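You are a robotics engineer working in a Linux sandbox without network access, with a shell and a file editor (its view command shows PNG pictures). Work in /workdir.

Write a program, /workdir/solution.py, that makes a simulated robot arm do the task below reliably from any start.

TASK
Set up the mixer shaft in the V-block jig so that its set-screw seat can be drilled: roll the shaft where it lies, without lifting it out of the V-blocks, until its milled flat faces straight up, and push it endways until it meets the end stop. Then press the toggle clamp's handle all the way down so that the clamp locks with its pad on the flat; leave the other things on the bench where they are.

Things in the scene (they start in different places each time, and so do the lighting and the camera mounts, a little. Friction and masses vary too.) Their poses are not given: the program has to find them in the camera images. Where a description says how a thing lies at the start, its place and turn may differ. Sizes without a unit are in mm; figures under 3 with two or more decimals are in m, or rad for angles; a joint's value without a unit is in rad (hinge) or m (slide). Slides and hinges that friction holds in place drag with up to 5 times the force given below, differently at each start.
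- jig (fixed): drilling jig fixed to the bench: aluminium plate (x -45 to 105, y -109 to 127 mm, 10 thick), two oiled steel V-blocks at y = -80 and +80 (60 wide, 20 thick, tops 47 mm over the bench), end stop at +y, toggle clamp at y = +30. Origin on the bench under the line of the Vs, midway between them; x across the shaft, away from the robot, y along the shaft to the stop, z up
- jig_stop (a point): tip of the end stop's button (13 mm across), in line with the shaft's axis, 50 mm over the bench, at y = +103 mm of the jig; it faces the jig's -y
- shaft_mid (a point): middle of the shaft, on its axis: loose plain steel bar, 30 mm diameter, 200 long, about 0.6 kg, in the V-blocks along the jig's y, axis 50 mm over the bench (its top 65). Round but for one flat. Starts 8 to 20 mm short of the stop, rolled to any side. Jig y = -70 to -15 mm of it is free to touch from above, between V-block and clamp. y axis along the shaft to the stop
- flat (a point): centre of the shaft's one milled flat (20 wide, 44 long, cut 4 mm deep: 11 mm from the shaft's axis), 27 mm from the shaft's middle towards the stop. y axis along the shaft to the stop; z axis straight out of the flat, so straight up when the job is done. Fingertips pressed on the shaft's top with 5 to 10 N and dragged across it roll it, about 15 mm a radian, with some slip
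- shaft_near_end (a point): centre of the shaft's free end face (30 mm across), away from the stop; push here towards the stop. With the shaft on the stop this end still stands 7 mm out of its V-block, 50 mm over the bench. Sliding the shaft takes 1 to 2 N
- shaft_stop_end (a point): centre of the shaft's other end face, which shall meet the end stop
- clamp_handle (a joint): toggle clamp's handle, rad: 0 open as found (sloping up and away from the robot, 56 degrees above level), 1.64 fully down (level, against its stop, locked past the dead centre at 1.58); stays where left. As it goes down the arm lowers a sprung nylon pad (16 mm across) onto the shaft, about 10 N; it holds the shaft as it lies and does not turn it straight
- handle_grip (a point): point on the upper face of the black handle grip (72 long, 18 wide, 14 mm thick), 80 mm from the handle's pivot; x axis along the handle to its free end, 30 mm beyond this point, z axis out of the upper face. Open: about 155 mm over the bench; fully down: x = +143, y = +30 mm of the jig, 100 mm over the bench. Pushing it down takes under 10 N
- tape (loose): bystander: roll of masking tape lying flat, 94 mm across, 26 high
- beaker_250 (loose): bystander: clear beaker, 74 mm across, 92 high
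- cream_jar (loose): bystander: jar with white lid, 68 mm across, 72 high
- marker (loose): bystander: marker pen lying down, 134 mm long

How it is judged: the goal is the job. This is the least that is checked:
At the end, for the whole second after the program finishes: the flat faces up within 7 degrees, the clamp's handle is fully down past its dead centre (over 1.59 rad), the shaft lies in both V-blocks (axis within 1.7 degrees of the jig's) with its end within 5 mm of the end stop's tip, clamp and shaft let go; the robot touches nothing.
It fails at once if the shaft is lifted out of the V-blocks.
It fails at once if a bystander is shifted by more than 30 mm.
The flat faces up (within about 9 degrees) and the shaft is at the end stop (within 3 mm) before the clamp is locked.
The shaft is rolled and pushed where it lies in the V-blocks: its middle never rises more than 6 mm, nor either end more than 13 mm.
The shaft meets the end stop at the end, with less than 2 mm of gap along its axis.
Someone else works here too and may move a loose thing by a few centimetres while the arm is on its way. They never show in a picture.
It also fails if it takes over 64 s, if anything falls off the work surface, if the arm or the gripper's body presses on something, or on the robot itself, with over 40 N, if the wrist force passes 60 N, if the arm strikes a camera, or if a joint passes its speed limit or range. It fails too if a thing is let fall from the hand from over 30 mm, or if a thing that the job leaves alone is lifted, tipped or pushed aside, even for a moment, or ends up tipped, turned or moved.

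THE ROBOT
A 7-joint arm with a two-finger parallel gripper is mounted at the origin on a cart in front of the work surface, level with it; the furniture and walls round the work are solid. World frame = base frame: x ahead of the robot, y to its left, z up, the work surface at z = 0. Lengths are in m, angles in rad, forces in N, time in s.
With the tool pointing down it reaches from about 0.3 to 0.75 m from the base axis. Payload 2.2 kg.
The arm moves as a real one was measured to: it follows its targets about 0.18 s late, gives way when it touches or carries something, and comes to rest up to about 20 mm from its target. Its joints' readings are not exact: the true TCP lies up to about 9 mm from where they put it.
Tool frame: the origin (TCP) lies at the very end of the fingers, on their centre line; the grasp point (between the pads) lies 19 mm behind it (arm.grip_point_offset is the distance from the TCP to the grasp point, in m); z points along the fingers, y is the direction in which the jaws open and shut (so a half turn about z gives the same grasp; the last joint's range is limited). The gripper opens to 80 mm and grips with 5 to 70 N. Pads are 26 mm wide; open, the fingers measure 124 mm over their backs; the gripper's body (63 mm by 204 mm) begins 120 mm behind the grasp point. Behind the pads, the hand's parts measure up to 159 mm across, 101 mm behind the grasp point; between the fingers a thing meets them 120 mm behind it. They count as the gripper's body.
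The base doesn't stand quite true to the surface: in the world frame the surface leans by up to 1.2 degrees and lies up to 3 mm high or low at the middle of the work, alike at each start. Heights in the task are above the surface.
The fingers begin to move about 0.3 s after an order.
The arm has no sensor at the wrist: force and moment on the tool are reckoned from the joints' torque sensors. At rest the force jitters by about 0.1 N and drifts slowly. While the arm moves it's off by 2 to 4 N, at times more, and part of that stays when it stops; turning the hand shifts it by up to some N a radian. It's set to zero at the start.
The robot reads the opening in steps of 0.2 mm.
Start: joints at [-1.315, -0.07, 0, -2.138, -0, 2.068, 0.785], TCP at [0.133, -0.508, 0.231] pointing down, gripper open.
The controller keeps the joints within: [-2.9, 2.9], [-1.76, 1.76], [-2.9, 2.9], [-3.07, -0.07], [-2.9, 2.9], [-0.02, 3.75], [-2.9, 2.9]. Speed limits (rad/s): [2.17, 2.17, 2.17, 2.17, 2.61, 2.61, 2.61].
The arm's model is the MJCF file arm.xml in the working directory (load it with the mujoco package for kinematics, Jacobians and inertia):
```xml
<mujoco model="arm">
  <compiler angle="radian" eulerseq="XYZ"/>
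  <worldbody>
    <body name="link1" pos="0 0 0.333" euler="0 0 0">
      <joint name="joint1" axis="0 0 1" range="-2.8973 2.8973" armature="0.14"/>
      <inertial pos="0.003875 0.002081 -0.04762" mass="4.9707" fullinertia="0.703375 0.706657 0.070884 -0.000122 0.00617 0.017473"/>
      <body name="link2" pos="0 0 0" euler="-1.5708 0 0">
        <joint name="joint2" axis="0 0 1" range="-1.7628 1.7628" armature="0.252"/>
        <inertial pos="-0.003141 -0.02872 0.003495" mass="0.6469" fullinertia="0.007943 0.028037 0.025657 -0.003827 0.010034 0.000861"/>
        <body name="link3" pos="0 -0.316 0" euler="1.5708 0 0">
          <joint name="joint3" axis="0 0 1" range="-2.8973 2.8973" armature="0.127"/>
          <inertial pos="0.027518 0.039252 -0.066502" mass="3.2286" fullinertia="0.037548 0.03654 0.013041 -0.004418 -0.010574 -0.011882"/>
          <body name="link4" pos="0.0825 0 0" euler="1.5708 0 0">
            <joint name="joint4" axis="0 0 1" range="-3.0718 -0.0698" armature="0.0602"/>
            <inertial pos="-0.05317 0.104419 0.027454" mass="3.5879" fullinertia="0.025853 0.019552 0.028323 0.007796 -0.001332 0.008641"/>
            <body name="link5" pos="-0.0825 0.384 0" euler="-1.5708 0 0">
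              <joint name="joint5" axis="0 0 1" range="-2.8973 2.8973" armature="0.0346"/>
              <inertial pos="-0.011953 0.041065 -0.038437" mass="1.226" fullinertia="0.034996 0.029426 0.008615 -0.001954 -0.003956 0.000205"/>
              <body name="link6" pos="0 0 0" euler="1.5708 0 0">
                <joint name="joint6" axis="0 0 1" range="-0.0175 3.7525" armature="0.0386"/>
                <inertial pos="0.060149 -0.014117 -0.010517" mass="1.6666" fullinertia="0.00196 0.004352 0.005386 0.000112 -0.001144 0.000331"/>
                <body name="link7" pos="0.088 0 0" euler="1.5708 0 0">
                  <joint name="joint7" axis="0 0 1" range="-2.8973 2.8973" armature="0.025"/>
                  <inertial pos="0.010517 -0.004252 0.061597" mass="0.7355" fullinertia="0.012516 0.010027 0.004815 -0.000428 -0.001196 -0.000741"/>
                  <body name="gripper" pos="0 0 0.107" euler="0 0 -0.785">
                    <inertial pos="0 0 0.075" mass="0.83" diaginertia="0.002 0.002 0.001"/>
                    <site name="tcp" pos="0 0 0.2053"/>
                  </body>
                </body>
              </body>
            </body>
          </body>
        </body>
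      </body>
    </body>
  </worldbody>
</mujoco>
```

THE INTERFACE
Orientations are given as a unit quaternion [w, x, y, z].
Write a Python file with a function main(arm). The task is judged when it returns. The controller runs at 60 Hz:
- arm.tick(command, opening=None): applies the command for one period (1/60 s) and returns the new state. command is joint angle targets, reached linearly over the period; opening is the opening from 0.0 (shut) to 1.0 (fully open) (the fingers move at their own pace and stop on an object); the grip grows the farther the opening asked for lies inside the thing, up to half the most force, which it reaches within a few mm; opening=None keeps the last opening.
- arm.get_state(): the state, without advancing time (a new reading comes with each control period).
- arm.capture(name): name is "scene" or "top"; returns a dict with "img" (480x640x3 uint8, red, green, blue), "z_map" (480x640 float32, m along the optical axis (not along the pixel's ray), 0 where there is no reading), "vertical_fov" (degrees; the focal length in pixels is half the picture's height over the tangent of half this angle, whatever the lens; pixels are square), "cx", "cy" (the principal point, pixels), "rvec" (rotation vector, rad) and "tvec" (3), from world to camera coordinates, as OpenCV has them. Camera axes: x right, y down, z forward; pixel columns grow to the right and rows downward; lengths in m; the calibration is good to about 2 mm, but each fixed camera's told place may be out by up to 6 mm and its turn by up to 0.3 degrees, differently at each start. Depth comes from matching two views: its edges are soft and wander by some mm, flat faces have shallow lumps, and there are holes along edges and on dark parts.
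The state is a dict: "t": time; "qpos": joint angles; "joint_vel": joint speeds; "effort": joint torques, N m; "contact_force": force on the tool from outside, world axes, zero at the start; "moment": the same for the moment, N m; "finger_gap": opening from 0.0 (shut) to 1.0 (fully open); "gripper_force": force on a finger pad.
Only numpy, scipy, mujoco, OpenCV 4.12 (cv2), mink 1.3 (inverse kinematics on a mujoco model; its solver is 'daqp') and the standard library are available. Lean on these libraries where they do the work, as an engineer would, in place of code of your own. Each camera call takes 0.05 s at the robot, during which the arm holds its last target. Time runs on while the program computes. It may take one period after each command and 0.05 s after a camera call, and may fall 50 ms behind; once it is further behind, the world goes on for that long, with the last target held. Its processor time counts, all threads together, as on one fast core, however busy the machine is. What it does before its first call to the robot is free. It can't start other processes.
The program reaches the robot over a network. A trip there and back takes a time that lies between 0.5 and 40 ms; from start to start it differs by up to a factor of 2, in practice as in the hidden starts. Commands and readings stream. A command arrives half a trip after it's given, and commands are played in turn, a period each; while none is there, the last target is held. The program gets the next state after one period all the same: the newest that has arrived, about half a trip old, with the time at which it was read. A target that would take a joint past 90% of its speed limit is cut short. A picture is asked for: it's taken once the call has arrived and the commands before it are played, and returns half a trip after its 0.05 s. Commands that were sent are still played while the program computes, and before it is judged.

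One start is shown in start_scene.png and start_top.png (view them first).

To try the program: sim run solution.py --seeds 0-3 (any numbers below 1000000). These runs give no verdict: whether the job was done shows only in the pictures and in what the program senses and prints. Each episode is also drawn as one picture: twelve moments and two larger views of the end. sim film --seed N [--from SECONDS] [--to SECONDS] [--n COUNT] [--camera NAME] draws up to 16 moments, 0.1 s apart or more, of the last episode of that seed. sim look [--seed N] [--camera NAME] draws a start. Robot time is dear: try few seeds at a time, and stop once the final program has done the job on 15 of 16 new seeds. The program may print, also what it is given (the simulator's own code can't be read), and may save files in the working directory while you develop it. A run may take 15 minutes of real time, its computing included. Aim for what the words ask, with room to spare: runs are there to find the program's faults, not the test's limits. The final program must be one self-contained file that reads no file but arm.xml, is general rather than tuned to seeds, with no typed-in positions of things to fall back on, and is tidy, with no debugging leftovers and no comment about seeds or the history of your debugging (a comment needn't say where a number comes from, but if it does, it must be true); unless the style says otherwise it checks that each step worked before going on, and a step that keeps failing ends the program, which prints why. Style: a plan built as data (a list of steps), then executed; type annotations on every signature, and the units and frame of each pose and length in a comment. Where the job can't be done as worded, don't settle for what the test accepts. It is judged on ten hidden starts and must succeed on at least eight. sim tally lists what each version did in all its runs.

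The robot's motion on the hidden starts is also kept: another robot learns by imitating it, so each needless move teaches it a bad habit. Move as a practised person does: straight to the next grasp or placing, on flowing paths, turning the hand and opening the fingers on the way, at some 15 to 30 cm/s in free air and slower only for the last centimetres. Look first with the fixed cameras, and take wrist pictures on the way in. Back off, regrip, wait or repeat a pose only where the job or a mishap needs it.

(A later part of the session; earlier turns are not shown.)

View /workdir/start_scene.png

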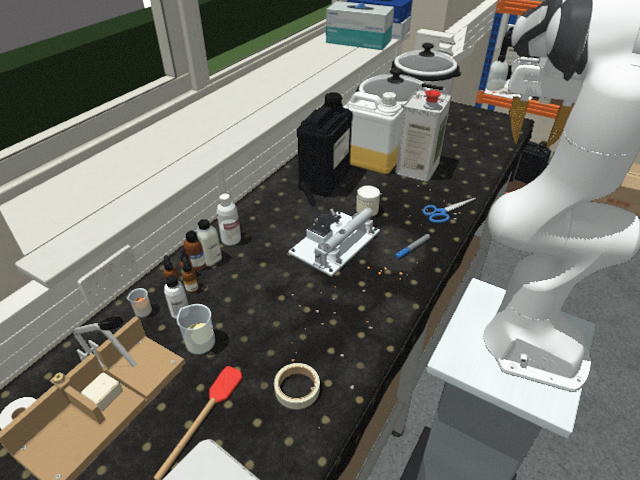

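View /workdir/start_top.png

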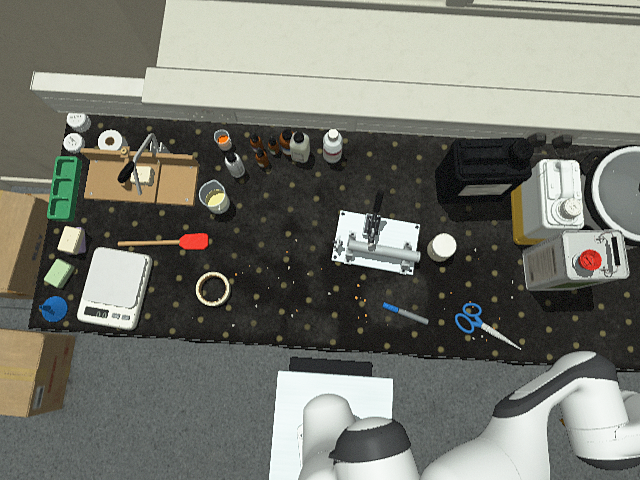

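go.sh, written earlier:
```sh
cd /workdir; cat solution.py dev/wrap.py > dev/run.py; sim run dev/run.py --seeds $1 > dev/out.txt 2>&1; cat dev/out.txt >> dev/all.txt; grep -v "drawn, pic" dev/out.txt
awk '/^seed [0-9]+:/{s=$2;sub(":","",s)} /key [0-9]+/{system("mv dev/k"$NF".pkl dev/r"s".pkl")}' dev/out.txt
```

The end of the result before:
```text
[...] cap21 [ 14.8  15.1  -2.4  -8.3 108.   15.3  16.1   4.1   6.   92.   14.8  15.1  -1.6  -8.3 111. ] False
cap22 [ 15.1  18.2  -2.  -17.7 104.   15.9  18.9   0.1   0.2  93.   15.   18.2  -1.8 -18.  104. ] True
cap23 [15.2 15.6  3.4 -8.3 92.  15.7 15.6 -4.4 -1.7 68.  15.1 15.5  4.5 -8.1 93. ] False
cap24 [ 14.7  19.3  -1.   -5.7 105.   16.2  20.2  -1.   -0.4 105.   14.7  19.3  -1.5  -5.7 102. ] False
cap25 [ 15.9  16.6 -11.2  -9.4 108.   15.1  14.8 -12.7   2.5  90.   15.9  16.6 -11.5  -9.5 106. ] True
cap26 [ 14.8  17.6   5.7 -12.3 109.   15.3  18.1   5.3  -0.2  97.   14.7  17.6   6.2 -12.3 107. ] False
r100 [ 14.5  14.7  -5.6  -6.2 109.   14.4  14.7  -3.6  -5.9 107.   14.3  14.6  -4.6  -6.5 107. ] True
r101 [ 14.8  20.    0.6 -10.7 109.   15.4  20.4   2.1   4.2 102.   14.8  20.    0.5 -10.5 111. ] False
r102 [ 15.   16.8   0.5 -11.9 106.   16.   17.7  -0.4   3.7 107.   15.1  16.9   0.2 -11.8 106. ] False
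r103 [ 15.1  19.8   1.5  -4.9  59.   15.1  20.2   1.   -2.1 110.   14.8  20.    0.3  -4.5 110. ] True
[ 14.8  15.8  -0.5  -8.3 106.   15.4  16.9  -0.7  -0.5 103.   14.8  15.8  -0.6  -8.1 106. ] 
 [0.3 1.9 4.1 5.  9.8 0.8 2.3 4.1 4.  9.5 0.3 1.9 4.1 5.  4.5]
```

```bash
cd /workdir; cat solution.py; diff solution.py dev/sol2.py
```

```bash
cd /workdir; cat dev/go.sh dev/go3.sh dev/e3.py dev/wrap.py dev/chk.py dev/ang.py dev/v9.py dev/v10.py
```

```text
"""Set up the mixer shaft in the V-block jig: against the end stop, flat up, clamp locked.

The cameras find the jig and tell which way round the flat is nearer to the top. The rest
is done by touch. The shut fingers push the shaft onto its stop. Then one finger of the open
hand strokes the shaft just beside the clamp's pad, where the flat comes round: the straight
fingertip sinks as the flat turns up, and lying on the flat it holds the shaft level.
Last, the shut fingers press the handle down.

Units are m, rad, N and s; the paths and forces in Job are in the jig frame. Frames:
  world  the robot's base: x ahead, y left, z up
  jig    origin on the bench between the Vs: x across the shaft, y along it to the stop, z up
  tool   origin at the TCP: z along the fingers, y the way the jaws open
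"""
from __future__ import annotations

from collections import deque
from contextlib import suppress
from dataclasses import dataclass
from typing import Any, Callable, Sequence

import cv2
import mink
import mujoco
import numpy as np
from numpy.typing import ArrayLike
from scipy.interpolate import BPoly, CubicSpline
from scipy.ndimage import map_coordinates
from scipy.optimize import least_squares
from scipy.spatial.transform import Rotation

Array = np.ndarray

PERIOD = 1 / 60  # s

# The jig: m, jig frame.
PLATE_CORNERS = np.array([[-0.045, -0.109], [0.105, -0.109], [0.105, 0.127], [-0.045, 0.127]])
PLATE_TOP = 0.010
AXIS_HEIGHT = 0.050
RADIUS = 0.015
SHAFT_TOP = AXIS_HEIGHT + RADIUS
SEATED_END = -0.097  # y of the shaft's free end with the other end on the stop
LARGEST_GAP = 0.020  # between shaft and stop at the start
FLAT_DEPTH = 0.004
FLAT_HALF_WIDTH = 0.0102
CLAMP_Y = 0.030
OVER_CLAMP = 0.145  # z at which the fingertips clear the clamp's arm and spindle
GRIP_OPEN = np.array([0.115, CLAMP_Y, 0.155])  # the handle's grip point, clamp open
GRIP_DOWN = np.array([0.143, CLAMP_Y, 0.100])  # the same, clamp locked
HANDLE_SLOPE = np.radians(56)  # rad above level, clamp open

# The fingers: m, tool frame. Each is a wedge with a straight inner face.
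TIP_HALF_WIDTH = 0.013  # along x
TIP_THICKNESS = 0.0015  # along y
FINGER_TAPER = np.radians(26)  # rad between a finger's inner face and its back
GIVE_AT_FLAT = 0.00012  # m/N by which the soft finger yields on the shaft's milled length
GIVE = 0.00033  # m/N by which it yields elsewhere
SHUT_TIP = np.zeros(3)
NEAR_TIP = np.array([0.0, 0.040, 0.0])  # tip of the open hand's finger on the jig's -y side
OPEN, SHUT = 1.0, 0.0

# Hand orientations, tool to jig frame; the jaws open along the shaft.
FINGERS_DOWN = Rotation.from_euler("x", np.pi)
LEAN = np.radians(12)  # rad away from the clamp; keeps the far finger clear of the shaft
PITCH = np.radians(15)  # rad towards the robot; keeps the hand clear of the wall
AT_SHAFT = Rotation.from_euler("x", LEAN) * FINGERS_DOWN
AT_HANDLE = Rotation.from_euler("y", -PITCH) * FINGERS_DOWN

# Stroking the shaft: m, jig frame.
STROKE_Y = 0.018  # between the flat's end (y = 0.008) and the clamp's pad
FULL_RUN_UP = 0.0105  # a stroke begins this far short of the axis, along x
SHORT_RUN_UP = 0.002  # the same for the stroke that finishes a flat already near the top
STROKE_END = 0.0095  # it ends this far past the axis, with the fingertip still on the crest
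CENTRED = 0.006  # within this of the axis, the fingertip spans the flat
HOVER = 0.005  # height over the shaft from which the finger feels its way down
EDGE_DEPTH = 0.0008  # sunk by this much, the fingertip is riding on the flat's edge
LEVEL_DEPTH = 0.0026  # sunk by this much, the flat is all but level
ROLL_FORCE = 8.5  # N down on the round shaft
SEAT_FORCE = 12.0  # N down on the flat
HOLD_FORCE = 5.5  # N across it: more than it takes to level the flat, too little to tip it on
STOP_FORCE = 2.0  # N along it, to keep the turning shaft against its stop
MOST_STROKES = 6

HANDLE_LEAD_IN = 0.2  # share of the handle's arc by which the press starts ahead of it

X, Y, Z = np.eye(3)


class StepFailed(Exception):
    """A step did not do its job; the message says why."""


def require(condition: bool, why_not: str) -> None:
    if not condition:
        raise StepFailed(why_not)


# ------------------------------------------------------------------------------- seeing


def jig_frame(pose: Array) -> mink.SE3:
    """Jig to world, from [x, y, z (m), yaw, lean about x, lean about y (rad)], world frame."""
    turn = Rotation.from_rotvec([pose[4], pose[5], 0]) * Rotation.from_rotvec(pose[3] * Z)
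    return mink.SE3(np.r_[turn.as_quat(scalar_first=True), pose[:3]])


def grid(x: ArrayLike, y: ArrayLike, z: ArrayLike) -> Array:
    """Points (..., 3) from coordinates that broadcast together."""
    return np.stack(np.broadcast_arrays(x, y, z), axis=-1)


class Picture:
    """A camera picture. Its methods take and give points (m) in the frame passed to them."""

    def __init__(self, shot: dict[str, Any]) -> None:
        self.rgb = shot["img"].astype(np.float32)
        self.grey = self.rgb.mean(axis=2)
        self.depth = shot["z_map"]  # m along the optical axis
        self.focal = len(self.grey) / 2 / np.tan(np.radians(shot["vertical_fov"]) / 2)  # pixels
        self.centre = np.array([shot["cx"], shot["cy"]])  # pixels
        turn = Rotation.from_rotvec(shot["rvec"]).as_quat(scalar_first=True)
        self.from_world = mink.SE3(np.r_[turn, shot["tvec"]])

    def eye(self, frame: mink.SE3) -> Array:
        """The camera's place."""
        return (self.from_world @ frame).inverse().translation()

    def project(self, frame: mink.SE3, points: Array) -> Array:
        """Pixels (column, row) of points."""
        to_camera = (self.from_world @ frame).as_matrix()
        seen = points @ to_camera[:3, :3].T + to_camera[:3, 3]
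        return seen[..., :2] / seen[..., 2:] * self.focal + self.centre

    def unproject(self, frame: mink.SE3, pixels: Array, depth: Array) -> Array:
        """Points of pixels (column, row) at a depth (m along the optical axis)."""
        to_camera = (self.from_world @ frame).as_matrix()
        across = (pixels - self.centre) / self.focal
        seen = grid(across[..., 0] * depth, across[..., 1] * depth, depth)
        return (seen - to_camera[:3, 3]) @ to_camera[:3, :3]

    def sample(self, frame: mink.SE3, points: Array, image: Array | None = None) -> Array:
        """Values of the image (the grey one by default) where the points appear."""
        pixels = self.project(frame, points)
        return map_coordinates(self.grey if image is None else image,
                               [pixels[..., 1], pixels[..., 0]], order=1, mode="nearest")


def search_plate(top: Picture) -> Array:
    """Rough jig pose (see jig_frame): the bright, low rectangle on the dark bench."""
    world = mink.SE3.identity()
    rows, columns = np.indices(top.depth.shape)
    cloud = top.unproject(world, np.dstack([columns, rows]), top.depth)  # m, world frame
    x, y, z = np.moveaxis(cloud, -1, 0)
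    bench = cloud[(abs(z) < 0.03) & (abs(x - 0.55) < 0.25) & (abs(y) < 0.45) & (top.grey < 100)]
    require(len(bench) > 1000, "the top camera does not show the bench")
    basis = np.c_[bench[:, :2], np.ones(len(bench))]
    inliers = np.ones(len(bench), bool)
    for _ in range(3):
        plane = np.linalg.lstsq(basis[inliers], bench[inliers, 2], rcond=None)[0]
        inliers = abs(basis @ plane - bench[:, 2]) < 0.005
    height = z - cloud[..., :2] @ plane[:2] - plane[2]  # m over the bench
    plate_like = (top.grey > 110) & ((top.depth == 0) | (abs(height - PLATE_TOP) < 0.02))

    cell, half = 0.003, 55  # m; cells from the template's centre to its border
    x, y = np.mgrid[0.15:0.92:cell, -0.55:0.55:cell]  # m, world frame: all the arm can reach
    plan_view = top.sample(world, grid(x, y, grid(x, y, 1) @ plane + PLATE_TOP),
                           plate_like.astype(np.float32))
    middle, size = PLATE_CORNERS.mean(axis=0), np.ptp(PLATE_CORNERS, axis=0)  # m, jig frame
    offsets = np.moveaxis(np.mgrid[-half:half + 1, -half:half + 1], 0, -1) * cell
    matches = []
    for yaw in np.radians(np.arange(-45, 46, 3)):
        turn = Rotation.from_rotvec(yaw * Z).as_matrix()[:2, :2]
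        outside = (abs(offsets @ turn) - size / 2).max(axis=-1)
        jig_x, jig_y = np.moveaxis(offsets @ turn + middle, -1, 0)
        covered = (abs(jig_x - 0.005) < 0.025) | ((abs(jig_y - CLAMP_Y) < 0.025) & (jig_x > 0))
        bare, border = (outside < 0) & ~covered, (outside > 0) & (outside < 0.02)
        template = (bare / bare.sum() - border / border.sum()).astype(np.float32)
        _, score, _, (j, i) = cv2.minMaxLoc(cv2.matchTemplate(plan_view, template, cv2.TM_CCORR))
        origin = np.array([x[i + half, 0], y[0, j + half]]) - turn @ middle
        matches.append((score, *origin, plane @ [*origin, 1], yaw, plane[1], -plane[0]))
    score, *pose = max(matches)
    require(score > 0.5, "the jig's plate is not in the top picture")
    return np.array(pose)


def last_crossing(steps: Array, grey: Array, level: float) -> float:
    """The step (m) at which a profile that ends dark last falls below a grey level."""
    last = np.flatnonzero(grey[:-1] > level)[-1]
    return float(np.interp(level, grey[[last + 1, last]], steps[[last + 1, last]]))


def plate_edges(picture: Picture, jig: mink.SE3, reach: float,
                far_only: bool) -> tuple[Array, Array, Array]:
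    """Points of the plate's outline (m, jig frame), the pixels within reach (m) of them at which
    bright turns to dark, and the outline's normals in the picture. Where a side of the plate
    faces the camera, the outline is the side's foot if it is lit, and else its top."""
    points, pixels, normals = [], [], []
    eye = picture.eye(jig)
    for start, end in zip(PLATE_CORNERS, np.roll(PLATE_CORNERS, -1, axis=0)):
        ends = np.array([[*start, PLATE_TOP], [*end, PLATE_TOP]])
        along = (ends[1] - ends[0]) / np.linalg.norm(end - start)
        outward = np.cross(along, Z)
        foot = max(PLATE_TOP * outward @ (eye - ends[0]) / eye[2], 0)  # m it seems to stand out
        if far_only and foot > 0.001:
            continue
        du, dv = np.diff(picture.project(jig, ends), axis=0)[0]
        steps = np.linspace(-reach, foot + reach, 61)  # m outward
        edge = np.linspace(ends[0] + 0.006 * along, ends[1] - 0.006 * along, 40)
        for point, grey in zip(edge, picture.sample(jig, edge[:, None] + np.outer(steps, outward))):
            dark = grey[-6:].mean()
            if dark > 90 or grey[:-6].max() < dark + 70:
                continue
            outline, seen = foot, last_crossing(steps, grey, dark + 35)  # m outward
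            if foot < 0.004 or seen < 0.001 + foot / 2:
                outline, seen = 0.0, last_crossing(steps, grey, (dark + grey[:-6].max()) / 2)
            points.append(point + outline * outward)
            pixels.append(picture.project(jig, point + seen * outward))
            normals.append(np.array([dv, -du]) / np.hypot(du, dv))
    require(len(points) > 20, "too little of the plate's outline shows")
    return np.array(points), np.array(pixels), np.array(normals)


def fit_plate(picture: Picture, rough: Array) -> Array:
    """Jig pose (see jig_frame) that fits the plate's outline in this one camera: first by the
    far edges, with the rough yaw and the plate at world z = 0, then by all four."""
    pose = rough * [1, 1, 0, 1, 1, 1]
    for reach, far_only in ((0.030, True), (0.012, True), (0.006, False), (0.005, False)):  # m
        points, pixels, normals = plate_edges(picture, jig_frame(pose), reach, far_only)
        free = [0, 1] if far_only else [0, 1, 2, 3]

        def misfit(values: Array) -> Array:
            trial = pose.copy()
            trial[free] = values
            return ((picture.project(jig_frame(trial), points) - pixels) * normals).sum(axis=1)

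        fit = least_squares(misfit, pose[free], loss="cauchy", f_scale=80 * reach, x_scale=0.01)
        pose[free] = fit.x
    require(np.count_nonzero(abs(fit.fun) < 0.5) > 60, "the plate's outline does not fit")
    return pose


def on_bench(picture: Picture, pose: Array) -> Array:
    """The jig pose (see jig_frame) slid along the camera's line of sight to world z = 0."""
    eye = picture.eye(mink.SE3.identity())
    return np.r_[eye + (pose[:3] - eye) * eye[2] / (eye[2] - pose[2]), pose[3:]]


def find_free_end(top: Picture, jig: mink.SE3) -> float:
    """y of the shaft's free end (m, jig frame); the farthest it can be if it does not show."""
    y = np.arange(SEATED_END - LARGEST_GAP - 0.015, SEATED_END, 0.0005)
    crest = grid(np.linspace(-0.006, 0.002, 4)[:, None], y, SHAFT_TOP - 0.002)
    grey = top.sample(jig, crest).mean(axis=0)
    dark = grey[:6].mean()
    if grey.max() < dark + 50:
        return SEATED_END - LARGEST_GAP
    return float(y[np.argmax(grey > (dark + grey.max()) / 2)])


def flat_faces_robot(scene: Picture, jig: mink.SE3) -> bool:
    """Whether the flat breaks the even shading of the shaft's flank on the robot's side."""
    eye = scene.eye(jig) - AXIS_HEIGHT * Z  # m from the shaft's middle, jig axes
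    angles = np.linspace(np.arctan2(eye[0], eye[2]) - np.radians(80), np.radians(-45), 21)[:, None]

    def shading(y_from: float, y_to: float) -> Array:
        flank = grid(RADIUS * np.sin(angles), np.linspace(y_from, y_to, 12),
                     AXIS_HEIGHT + RADIUS * np.cos(angles))
        return np.median(scene.sample(jig, flank), axis=1)

    at_flat = shading(0.002, 0.030)  # m, jig y: within the flat whatever the gap
    contrast = np.minimum(abs(at_flat - shading(-0.040, -0.020)), abs(at_flat - shading(0.050, 0.060)))
    return bool(np.percentile(contrast, 65) > 9)


def find_fingertips(scene: Picture, jig: mink.SE3, guess: Array, turn: Rotation) -> Array:
    """A point on the camera's line of sight through the shut fingertips (m, jig frame),
    found by matching the wedge's outline near the guess; turn is tool to jig frame."""
    length = 0.040  # m of the fingers that is matched
    wedge = np.array([[i * TIP_HALF_WIDTH, j * (TIP_THICKNESS + back * np.tan(FINGER_TAPER)), -back]
                      for i in (-1, 1) for j in (-1, 1) for back in (0, length)])  # m, tool frame
    tip = scene.project(jig, guess)
    zoom, half, search = 5, 9, 11  # subpixels a pixel; template half size and search range, pixels
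    outline = (scene.project(jig, guess + turn.apply(wedge)) - tip + half) * zoom
    template = np.zeros((2 * half * zoom + 1,) * 2, np.float32)
    cv2.fillConvexPoly(template, cv2.convexHull(np.round(outline * 16).astype(np.int32)), 1.0, shift=4)

    red, green, blue = np.moveaxis(scene.rgb, -1, 0)
    orange = np.clip(((red - blue) / (red + green + blue + 30) - 0.05) / 0.18, 0, 1)
    span = np.arange(-(half + search) * zoom, (half + search) * zoom + 1) / zoom
    window = map_coordinates(orange, np.meshgrid(tip[1] + span, tip[0] + span, indexing="ij"), order=1)
    _, score, _, corner = cv2.minMaxLoc(cv2.matchTemplate(window, template, cv2.TM_CCOEFF_NORMED))
< truncated lines 290-465 >
...self.press = 0.0  # N along jig -z: added push that keeps up the stroke's force
        self.pull = 0.0  # N along jig x: added push that drags the fingertip
        self.speed = 0.0  # m/s along jig x, of the stroke

    def look(self) -> None:
        """Find the jig and the shaft's free end, and choose the way to roll."""
        top, scene = Picture(self.arm.capture("top")), Picture(self.arm.capture("scene"))
        by_top = fit_plate(top, search_plate(top))
        by_scene = fit_plate(scene, by_top)
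        self.scene_jig = jig_frame(by_scene)
        self.free_end = find_free_end(top, jig_frame(by_top))
        self.direction = 1.0 if flat_faces_robot(scene, self.scene_jig) else -1.0
        self.hand = Hand(self.arm, jig_frame((on_bench(top, by_top) + on_bench(scene, by_scene)) / 2))

    def reach_free_end(self) -> None:
        """Shut the hand on the way to just behind the shaft."""
        behind = np.array([0, self.free_end - 0.028, SHAFT_TOP - 0.003])  # m, jig frame
        self.hand.glide([behind + [0, -0.03, 0.13], behind], AT_SHAFT, ramp=0.5, opening=SHUT)
        self.hand.settle(lambda: self.hand.state["finger_gap"] < 0.02
                         and np.linalg.norm(self.hand.place - behind) < 0.005
                         and np.linalg.norm(self.hand.velocity()) < 0.03,
                         "the shut fingers did not arrive behind the shaft")

    def sight_fingertips(self) -> None:
        """Take out the cameras' and the arm's errors across the scene camera's line of sight."""
        hand = self.hand
        scene = Picture(self.arm.capture("scene"))
        hand.measure(self.arm.get_state())
        seen = find_fingertips(scene, self.scene_jig, hand.place, hand.turn)
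        sight = seen - scene.eye(self.scene_jig)
        self.sight = sight / np.linalg.norm(sight)
        weighted = self.sight * [1, 1, 3]  # the height is the best known coordinate so far
        error = seen - hand.place  # m, jig frame
        hand.correct(error - self.sight * (weighted @ error) / (weighted @ self.sight))

    def push_to_stop(self) -> None:
        """Push the free end until the shaft stalls; that fixes the frame along the line of sight."""
        hand = self.hand
        idle, speed = hand.force[1], 0.0  # N, m/s
        while not (idle - hand.force[1] > 6.5 and hand.velocity()[1] < 0.003
                   and hand.trail[0][1] - hand.place[1] > 0.003):
            require(hand.aim[1] < SEATED_END + 0.040, "the shaft did not meet the end stop")
            speed += 0.15 * ((0.05 if hand.aim[1] < SEATED_END - 0.016 else 0.022) - speed)
            centring = (AXIS_HEIGHT * Z - hand.aim) * [1, 0, 1] / 0.006  # m per m of advance
            hand.tick(hand.aim + (Y + centring) * speed * PERIOD, AT_SHAFT,
                      held=hand.aim[1] < self.free_end - 0.005)
        # The finger's sloping back lies on the top of the end face.
        back = np.array([0, 1, -np.tan(FINGER_TAPER - LEAN)])
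        dent = GIVE * (idle - hand.force[1])  # m
        miss = back @ (np.array([0, SEATED_END - TIP_THICKNESS + dent, SHAFT_TOP]) - hand.place)  # m
        require(miss < 0.012, "the shaft stuck short of the end stop")
        hand.correct(self.sight * miss / (back @ self.sight))

    def stroke_start(self, near_top: bool = False) -> Array:
        """The place over the start of a stroke (m, jig frame). A flat that is near the top needs
        only a short stroke, with the fingertip over its middle."""
        run_up = SHORT_RUN_UP if near_top else FULL_RUN_UP
        return np.array([-self.direction * run_up, STROKE_Y, self.crest + HOVER])

    def straddle_clamp(self) -> None:
        """Open the hand on the way over the clamp and bring the near finger down beside it."""
        hand = self.hand
        hand.lead_by(NEAR_TIP)
        start = self.stroke_start() + 0.003 * Z  # m, jig frame; the crest has not been felt yet
        hand.glide([hand.aim + [0, -0.020, 0.045], hand.aim * [1, 1, 0] + [0, 0.01, OVER_CLAMP + 0.03],
                    start + [0, -0.012, 0.145], start + [0, -0.010, 0.060], start],
                   AT_SHAFT, speed=0.17, opening=OPEN, above=AXIS_HEIGHT + 0.004)
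        require(hand.state["finger_gap"] > 0.97, "the fingers did not open")

    def tip_height(self, give: float = GIVE_AT_FLAT) -> float:
        """z of the shaft under the fingertip, where it crosses the axis (m, jig frame),
        allowing for the finger's give (m/N)."""
        hand = self.hand
        edge = hand.turn.apply(X)
        dent = give * (hand.force[2] - self.idle[2])  # m
        return float(hand.place[2] - hand.place[0] * edge[2] / edge[0] + dent)

    def depth(self) -> float:
        """How far the fingertip lies below the shaft's crest (m, along jig -z)."""
        return self.crest - self.tip_height()

    def touch_down(self) -> None:
        """Lower the fingertip until it bears on the shaft."""
        hand = self.hand
        self.idle, self.press, speed = hand.force.copy(), 0.0, 0.0
        while hand.force[2] - self.idle[2] < (4.5 if hand.velocity()[2] > -0.008 else 7.0):
            require(hand.aim[2] > SHAFT_TOP - 0.025, "the finger missed the shaft")
            speed += 0.25 * (0.028 - speed)  # m/s
            hand.tick(hand.aim - speed * PERIOD * Z, AT_SHAFT, held=[1, 1, 0])
        self.speed, self.pull = 0.0, 0.0

    def set_crest(self, height: float) -> None:
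        """Put the jig frame right by the height (m, jig z) at which the crest was felt. Across
        the shaft the fingertip stays on the scene camera's line of sight."""
        self.hand.correct((SHAFT_TOP - height) * self.sight * [1, 0, 1] / self.sight[2])
        self.crest, self.crest_heights = SHAFT_TOP, [SHAFT_TOP]

    def hop(self, place: Array) -> None:
        """Lift the finger straight off the shaft and bring it over a place (m, jig frame)."""
        hand = self.hand
        hand.relax()
        apex = place[2] + 0.010  # m, jig z
        hand.glide([[*hand.aim[:2], apex], [*place[:2], apex], place], AT_SHAFT, speed=0.09, ramp=0.3)

    def resistance(self, way: float) -> float:
        """The force (N) that opposes dragging this way (+1 or -1 along jig x)."""
        return float(way * (self.idle[0] - self.hand.force[0]))

    def drag(self, speed: float) -> None:
        """One period of dragging the pressed fingertip at a speed (m/s along jig x)."""
        hand = self.hand
        lag = np.clip(hand.trail[0][0] - hand.place[0], -0.010, 0.010)  # m
        self.speed += 0.2 * (speed - self.speed)
        self.pull += 0.15 * (2.5 * np.sign(speed) + 300 * lag - self.pull)
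        wanted = SEAT_FORCE if self.depth() > FLAT_DEPTH / 2 else ROLL_FORCE
        self.press += 3.0 * PERIOD * (wanted - (hand.force[2] - self.idle[2]))
        hand.tick(hand.aim + self.speed * PERIOD * X, AT_SHAFT, [self.pull, STOP_FORCE, -self.press],
                  held=[0, 1, 0])

    def ease_off(self) -> None:
        """Stop pulling sideways while still pressing, so that lifting off can't tip the flat."""
        hand = self.hand
        for _ in range(round(0.25 / PERIOD)):
            self.pull *= 0.75
            hand.tick(hand.aim + 0.2 * (hand.place - hand.aim) * X, AT_SHAFT,
                      [self.pull, STOP_FORCE, -self.press], held=[0, 1, 0])

    def drag_to_flat(self, way: float) -> bool:
        """Drag the fingertip across the shaft (way is +1 or -1 along jig x), slowing as it sinks.
        True when the flat lies against it, so that the finger stalls or slides. False when the
        stroke is used up, or would be before the flat is level under the fingertip's middle."""
        hand = self.hand
        deepest, sinking_at = 0.0, way * hand.place[0]  # m
        while (along := way * hand.place[0]) < STROKE_END:
            depth = self.depth()
            deepest = max(deepest, depth)
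            if depth < EDGE_DEPTH:
                self.crest_heights.append(self.tip_height())
                self.crest = float(np.percentile(self.crest_heights, 60))
            elif deepest < LEVEL_DEPTH and along + FLAT_HALF_WIDTH - edge_offset(deepest) > CENTRED:
                break
            if deepest > 2 * EDGE_DEPTH and depth < deepest - 0.0012:  # the flat is turning away
                self.direction = -way
                break
            if depth < LEVEL_DEPTH:
                sinking_at = along
            stalled = self.resistance(way) > HOLD_FORCE and way * hand.velocity()[0] < 0.010
            if (stalled and depth > FLAT_DEPTH / 2) or along - sinking_at > 0.0045:
                return True
            require(self.resistance(way) < 2 * HOLD_FORCE and way * hand.aim[0] - along < 0.025,
                    "the shaft does not turn")
            self.drag(way * (0.026 if depth < EDGE_DEPTH and along < CENTRED else 0.016))
        return False

    def stroke(self) -> bool:
        """Press on the shaft and drag once. True if the fingertip ends lying on the level flat."""
        self.touch_down()
        if not self.crest_heights:
            self.set_crest(self.tip_height())
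        first_depth = self.depth()
        if not self.drag_to_flat(self.direction):
            return False
        along = self.direction * self.hand.place[0]  # m past the axis
        if along < -CENTRED:  # the fingertip's corner alone may be caught on a sloping flat
            return False
        sank_onto_it = along < CENTRED and self.depth() > max(LEVEL_DEPTH, first_depth + 0.0005)
        if not (sank_onto_it or self.drag_to_flat(-self.direction)):  # else it must hold both ways
            return False
        self.ease_off()
        return self.depth() > FLAT_DEPTH / 2 and abs(self.hand.place[0]) < STROKE_END

    def roll_flat_up(self) -> None:
        """Stroke the shaft until the flat lies level under the fingertip."""
        for count in range(MOST_STROKES):
            if count:
                self.hop(self.stroke_start(near_top=self.depth() > 0.7 * EDGE_DEPTH))
            if self.stroke():
                return
        raise StepFailed("the flat did not come to rest under the fingertip")

    def gauge_crest(self) -> None:
        """Feel the crest clear of the flat, in case the first touch was on the flat itself."""
        self.hop(np.array([0, -0.005, self.crest + FLAT_DEPTH + HOVER]))
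        self.touch_down()
        self.set_crest(self.tip_height(GIVE))
        self.hop(self.stroke_start(near_top=True))

    def reach_handle(self) -> None:
        """Lift the near finger out from beside the clamp and shut the hand on the way."""
        hand = self.hand
        hand.lead_by(SHUT_TIP)
        before = handle_path(-HANDLE_LEAD_IN)  # m, jig frame
        hand.glide([hand.aim + [0, -0.010, 0.060], hand.aim * Y + [0, -0.02, OVER_CLAMP + 0.04],
                    before + [-0.045, 0, 0.035], before],
                   AT_HANDLE, speed=0.17, opening=SHUT, above=SHAFT_TOP + 0.030)
        hand.settle(lambda: hand.state["finger_gap"] < 0.03, "the fingers did not shut")

    def press_handle(self) -> None:
        """Follow the handle's arc until, at its lowest, it bears clearly more than it took to move."""
        hand = self.hand
        idle, moving_load = hand.force.copy(), 0.0  # N, jig frame
        share, rate = -HANDLE_LEAD_IN, 0.0  # of the arc; shares a second
        bottom = handle_path(1.0)[2]  # m, jig z
        while True:
            load = hand.force - idle  # N, jig frame
            left = hand.place[2] + GIVE * load[2] - bottom  # m
            if left > 0.004:
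                moving_load = max(moving_load, load[2])
            elif load[2] > max(moving_load + 4, 12):
                return
            require(left > -0.008, "the fingers slipped off the handle")
            require(np.linalg.norm(load) < 45 and share < 2.2, "the handle did not go all the way down")
            rate += 0.12 * ((0.9 if share < 0.85 else 0.45) - rate)
            share += rate * PERIOD
            hand.tick(handle_path(share), AT_HANDLE, -0.4 * load * [1, 0, 1], held=[0, 1, 0])

    def withdraw(self) -> None:
        """Draw the hand back along the fingers, clear of whatever they touch."""
        hand = self.hand
        hand.relax()
        hand.glide([hand.aim - 0.06 * hand.aim_turn.apply(Z)], hand.aim_turn, speed=0.18)
        hand.settle(lambda: np.linalg.norm(hand.place - hand.aim) < 0.01, "the hand did not come away")


def handle_path(share: float) -> Array:
    """Place of the TCP (m, jig frame) with the handle this share of its way down. Below 0 and
    above 1 the path runs straight on."""

    def at(slope: float, grip: Array) -> tuple[Array, Array]:
        """TCP place (m) and direction of travel for a slope (rad) and grip point (m), jig frame."""
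        along = np.array([np.cos(slope), 0, np.sin(slope)])
        normal = np.cross(along, Y)
        return grip + 0.002 * along + TIP_HALF_WIDTH * abs(np.sin(slope - PITCH)) * normal, -normal

    (first, first_way), (last, last_way) = at(HANDLE_SLOPE, GRIP_OPEN), at(0.0, GRIP_DOWN)
    length = 1.04 * np.linalg.norm(last - first)  # m along the arc
    arc = BPoly.from_derivatives([0, 1], [[first, length * first_way], [last, length * last_way]])
    inside = np.clip(share, 0, 1)
    return arc(inside) + (share - inside) * arc(inside, 1)


@dataclass(frozen=True)
class Step:
    """An action that raises StepFailed unless it worked, and what to do before trying again."""

    name: str
    action: Callable[[], None]
    tries: int = 1
    recover: Callable[[], None] | None = None


def build_plan(job: Job) -> list[Step]:
    return [
        Step("find the jig", job.look, tries=3),
        Step("reach behind the shaft", job.reach_free_end),
        Step("sight the fingertips", job.sight_fingertips, tries=3),
        Step("push the shaft to the stop", job.push_to_stop),
        Step("straddle the clamp", job.straddle_clamp),
        Step("roll the flat up", job.roll_flat_up, tries=2, recover=job.gauge_crest),
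        Step("reach the handle", job.reach_handle),
        Step("press the handle down", job.press_handle),
        Step("withdraw", job.withdraw),
    ]


def execute(step: Step) -> None:
    for attempt in range(1, step.tries + 1):
        try:
            return step.action()
        except StepFailed as failure:
            if attempt == step.tries:
                raise
            print(f"{step.name}: {failure}; trying again")
            if step.recover:
                step.recover()


def main(arm: Any) -> None:
    cv2.setNumThreads(1)
    job = Job(arm)
    for step in build_plan(job):
        try:
            execute(step)
        except StepFailed as failure:
            print(f"Gave up at '{step.name}': {failure}")
            if hasattr(job, "hand"):
                with suppress(StepFailed):
                    job.withdraw()
            return
    print("Done: shaft on the stop, flat up, clamp locked")
213c213
<             if foot < 0.004 or seen < 0.001 + foot / 2:
---
>             if foot < 0.001:
```

```text
cd /workdir; cat solution.py dev/wrap.py > dev/run.py; sim run dev/run.py --seeds $1 > dev/out.txt 2>&1; cat dev/out.txt >> dev/all.txt; grep -v "drawn, pic" dev/out.txt
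awk '/^seed [0-9]+:/{s=$2;sub(":","",s)} /key [0-9]+/{system("mv dev/k"$NF".pkl dev/r"s".pkl")}' dev/out.txt
cd /workdir; cat solution.py dev/wrap.py dev/e3.py > dev/run.py; sim run dev/run.py --seeds $1 > dev/out.txt 2>&1; cat dev/out.txt >> dev/all.txt; grep -v "drawn, pic" dev/out.txt
awk '/^seed [0-9]+:/{s=$2;sub(":","",s)} /key [0-9]+/{system("mv dev/k"$NF".pkl dev/r"s".pkl")}' dev/out.txt
def _exp(job):
    h=job.hand
    def away():
        _TAG[0]='away';h.relax();h.glide([h.aim+[0,-.01,.07],h.aim+[0,-.01,.14],np.array([-.15,-.3,.25])],AT_SHAFT,speed=.45);[h.tick(h.aim,h.aim_turn) for _ in range(8)]
        for c in('top','scene'):job.arm.capture(c)
    def rock(N):
        idle=job.touch_down();push=0;_TAG[0]='rock'
        for i in range(200):
            push-=3*PERIOD*(N-(h.force[2]-idle));h.tick(h.aim,AT_SHAFT,[0 if i<50 else N*.6*np.sin((i-50)/150*2*np.pi),0,push],held=0)
    away();s=np.array([0,STROKE_Y,HOVER]);h.glide([s+[0,-.01,.2],s+[0,-.01,.14],s+[0,-.01,.06],s],AT_SHAFT,speed=.3);[h.tick(h.aim,h.aim_turn) for _ in range(15)]
    rock(16);away();s=np.array([0,-.01,HOVER]);h.glide([s+[0,-.01,.2],s+[0,-.01,.14],s+[0,-.01,.06],s],AT_SHAFT,speed=.3);[h.tick(h.aim,h.aim_turn) for _ in range(15)]
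    idle=job.touch_down();push=0;_TAG[0]='crest'
    for i in range(90):
        push-=3*PERIOD*(4+i*.2-(h.force[2]-idle));h.tick(h.aim,AT_SHAFT,[0,0,push],held=0)
    job.hop(s)
_bp=build_plan
def build_plan(job): return _bp(job)[:6]+[Step('exp',lambda:_exp(job))]

# ---- dev instrumentation ----
np.set_printoptions(suppress=True)
import pickle,time as _time
_LOG=[];_PICS=[];_TAG=[''];_JOB=[]
_tick=Hand.tick
def _t(s,place,turn,push=0.,held=1.):
    _tick(s,place,turn,push,held);j=_JOB[0]
    _LOG.append(dict(t=s.state['t'],tcp=s.place,ref=s.trail[0],F=s.force.copy(),Rerr=(s.turn*turn.inv()).as_rotvec(),tag=_TAG[0],gap=s.state['finger_gap'],h=j.tip_height(),q=s.state['qpos'],cmd=s.command,trim=s.trim,push=push+np.zeros(3)))
Hand.tick=_t
_ji=Job.__init__
def _j(s,arm): _ji(s,arm);_JOB[:]=[s]
Job.__init__=_j
def _wrap(cls,n,show):
    f=getattr(cls,n)
    def g(s,*a,**k):
        old=_TAG[0];_TAG[0]=n;b=getattr(s,'place',None)
        try: r=f(s,*a,**k);return r
        finally: _TAG[0]=old;print(n,show(s,b))
    setattr(cls,n,g)
_mm=lambda v:np.round(np.array(v)*1e3,1)
for _n in [n for n in('look','reach_free_end','push_to_stop','straddle_clamp','touch_down','drag_to_flat','reach_handle','press_handle','withdraw') if hasattr(Job,n)]:
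    _wrap(Job,_n,lambda s,b:f"t={s.hand.state['t']:.1f} at {_mm(s.hand.place)} F={s.hand.force.round(1)} dir {s.direction} depth {_mm(s.depth())} crest {_mm(s.crest)}")
_wrap(Hand,'correct',lambda s,b:_mm(s.place-b))
_main=main
def main(arm):
    class A:
        def __getattr__(s,n): return getattr(arm,n)
        def capture(s,n): c=arm.capture(n);_PICS.append((n,c));return c
    a=A()
    try:
        _main(a);h=_JOB[0].hand;n=len(_LOG);_TAG[0]='after'
        h.relax();h.glide([h.aim*[1,1,0]+[0,0,.24],np.array([-.15,-.3,.25])],AT_SHAFT,speed=.5);[h.tick(h.aim,h.aim_turn) for _ in range(8)]
        for c in('top','scene'):a.capture(c)
    finally:
        k=int(abs(_PICS[0][1]['tvec'][0])*1e6);print('key',k);pickle.dump(dict(log=_LOG,pics=_PICS),open(f'dev/k{k}.pkl','wb'))
from ang import *
from fin import show
def angle(ref,pic,rough):
    T=jig_frame(fit_plate(ref,rough));e=pic.eye(T)-[0,.03,.05];v=np.arctan2(e[0],e[2]);u=np.array([np.cos(v),0,-np.sin(v)]);w=np.array([np.sin(v),0,np.cos(v)])
    s=np.linspace(-.024,.024,193);prof=lambda a,b,d:pic.sample(T,s[:,None,None]*u+np.linspace(a,b,24)[None,:,None]*Y+.05*Z+d*w).mean(1)
    far=edge(prof(-.06,-.025,0),s,.011,.02)-.015;rd=prof(-.02,0.,.0145);o=[]
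    for a,b in((.010,.018),(.042,.050)):
        d=prof(a,b,.0145)-rd;k=(s>-.0135)&(s<.002);j=np.flatnonzero(k)[np.argmax(d[k])]
        if d[j]<25:o.append(None);continue
        i=np.flatnonzero(d[:j]<d[j]/2)[-1];x=np.interp(d[j]/2,d[i:i+2],s[i:i+2]);o.append(round(float(np.degrees(v+np.arcsin(np.clip((x-far)/.015,-1,1)))+42.8),1))
    return o
for sd in sys.argv[1:]:
    d=pickle.load(open(f'dev/r{sd}.pkl','rb'));P=d['pics'];R=[Picture(P[0][1]),Picture(P[1][1])];rough=search_plate(R[0])
    o=[angle(R[c],Picture(P[-2+c][1]),rough) for c in(0,1)]
    T=jig_frame(fit_plate(R[0],rough));b=Picture(P[-2][1]);y=np.arange(-.005,.065,.0002);I=b.sample(T,grid(np.linspace(-.008,-.004,5)[:,None],y,.0625)).mean(0)
    L=d['log'];F0=np.median([l['F'] for l in L if l['tag']=='straddle_clamp'] or [[0,0,0]],0);pk=lambda t,k=0:round(max([float(np.linalg.norm(l['F']-F0)) for l in [l for l in L if l['tag']==t][k:]],default=0),1)
    print(sd,'raw angle top/scene',o,'flat ends mm',np.round([edge(I,y,0,.011)*1e3,edge(I,y,.049,.06)*1e3],1),'free-air peak N',pk('straddle_clamp',30),pk('reach_handle',30),'handle',pk('press_handle'))
show(sys.argv[-4:])
"""Offline check: flat angle and end gap from pictures taken with the arm out of the way."""
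import sys,pickle;sys.path.insert(0,'.')
from solution import *
def edge(I,x,lo,hi):
    k=(x>=lo)&(x<=hi);g=np.gradient(I,x);g=np.where(k,g,0);j=np.argmax(abs(g));w=np.clip(g*np.sign(g[j])-.3*abs(g[j]),0,None)*(abs(x-x[j])<.004);return (w@x)/w.sum()
def measure(ref,pic,rough,clamped):
    T=jig_frame(fit_plate(ref,rough));e=pic.eye(T)-[0,.03,.05];v=np.arctan2(e[0],e[2]);u=np.array([np.cos(v),0,-np.sin(v)]);w=np.array([np.sin(v),0,np.cos(v)])
    s=np.linspace(-.024,.024,193)
    def prof(ys,d=0): return pic.sample(T,s[:,None,None]*u+ys[None,:,None]*Y+.05*Z+d*w).mean(1)
    rd=prof(np.r_[np.linspace(-.035,.0,40)]);rd2=prof(np.linspace(.056,.066,12))
    fl=prof(np.r_[np.linspace(.011,.019,12),np.linspace(.041,.049,12)] if clamped else np.linspace(.012,.048,50),.0145)
    far=edge(rd,s,.011,.02);near=edge(rd,s,-.02,-.012)
    x=edge(fl-rd,s,-.0125,.003) 
    return s,rd,fl,far,near,x,v
if __name__=='__main__':
  from plot import plot
  G=[]
  for sd in sys.argv[1:]:
    P=pickle.load(open(f'dev/r{sd}.pkl','rb'))['pics'];R=[Picture(P[0][1]),Picture(P[1][1])];rough=search_plate(R[0])
    for c in(0,1):
        cur=[]
        for k in range(3,len(P),2):
            s,rd,fl,far,near,x,v=measure(R[c],Picture(P[k+c][1]),rough,False);cur.append(fl)
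            print(sd,c,k,np.round(np.array([far,near,x])*1e3,2),[round(float(np.degrees(v+np.arcsin((x-o)/.015))+42.8),1) for o in(0,far-.015,(far+near)/2)])
        G.append((f'{sd} {c} view {np.degrees(v):.0f} expect {15*np.sin(-v-.747):.1f}',np.c_[rd,*cur]))
  plot(s*1e3,G,'dev/p.png',H=300)
import sys,pickle,time;sys.path.insert(0,'.')
from solution import *
import old,glob
np.set_printoptions(precision=1,suppress=True,linewidth=170)
A=[]
for f in [f'dev/cap{i}.pkl' for i in range(27)]+sorted(glob.glob('dev/r1??.pkl')):
    d=pickle.load(open(f,'rb'));top,sc=[Picture(c) for c in ((d['top'][0],d['scene'][0]) if 'top' in d else (d['pics'][0][1],d['pics'][1][1]))];r=search_plate(top);o=[f[4:-4]]
    for p in(top,sc):
        x=fit_plate(p,r if p is top else x);T=jig_frame(x);pt,px,n=plate_edges(p,T,.005,False);e=((p.project(T,pt)-px)*n).sum(1);u=np.unique(n.round(4),axis=0)
        o+=[(on_bench(p,x)-on_bench(p,old.fit_plate(p,r)))[[0,1,3]]*1e3,round(x[2]*1e3),[int((abs(e)<.5)[(n.round(4)==k).all(1)].sum()) for k in u]]
    print(*o,flat_faces_robot(sc,T))
    u,v=sc.project(T,np.array([0.02,0,.02])).astype(int);z=3;q=np.array([u-53,v-50]);a=cv2.resize(sc.rgb[v-50:v+50,u-53:u+53,::-1].astype('u1'),None,fx=z,fy=z,interpolation=2)
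    dr=lambda P,c,cl=False: cv2.polylines(a,[((sc.project(T,np.array(P))-q+.5)*z-.5).round().astype('i4')],cl,c,1,cv2.LINE_AA)
    dr(np.c_[PLATE_CORNERS,[.01]*4],(0,0,255),True);e=sc.eye(T)-[0,0,.05];w=np.cross(Y,e);w*=.015/np.linalg.norm(w)
    for k in(1,-1):dr([k*w+[0,-.11,.05],k*w+[0,.09,.05]],(255,0,255))
    A.append(a)
cv2.imwrite('dev/g.png',np.vstack([np.hstack(A[-30:][i:i+6]) for i in range(0,30,6)]))
import sys,pickle,glob;sys.path.insert(0,'.')
from ang import *
import old,sol2,solution
np.set_printoptions(precision=1,suppress=True,linewidth=170);R=[]
for f in [f'dev/cap{i}.pkl' for i in range(27)]+sorted(glob.glob('dev/r1??.pkl')):
    d=pickle.load(open(f,'rb'));top,sc=[Picture(c) for c in ((d['top'][0],d['scene'][0]) if 'top' in d else (d['pics'][0][1],d['pics'][1][1]))];r=search_plate(top);o=[]
    for m in(old,solution,sol2):
        a=m.fit_plate(top,r);x=m.fit_plate(sc,r if m is old else a);T=jig_frame(x);e=sc.eye(T)-[0,0,.05];u=np.cross(Y,e);u/=np.linalg.norm(u);s=np.linspace(-.024,.024,193)
        prof=lambda a,b:sc.sample(T,s[:,None,None]*u+np.linspace(a,b,24)[None,:,None]*Y+.05*Z).mean(1)
        p=prof(-.108,-.098);pt,px,n=m.plate_edges(sc,T,.005,*([] if m is old else [False]))
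        o+=[edge(p,s,.009,.021)*1e3,edge(prof(-.04,-.01),s,.009,.021)*1e3,(x[3]-a[3])*1e3,x[2]*1e3,(abs(((sc.project(T,pt)-px)*n).sum(1))<.4).sum()]
    R.append(o);print(f[4:-4],np.array(o),m.flat_faces_robot(sc,T))
R=np.array(R);print(np.median(R,0),'\n',R.std(0))
```

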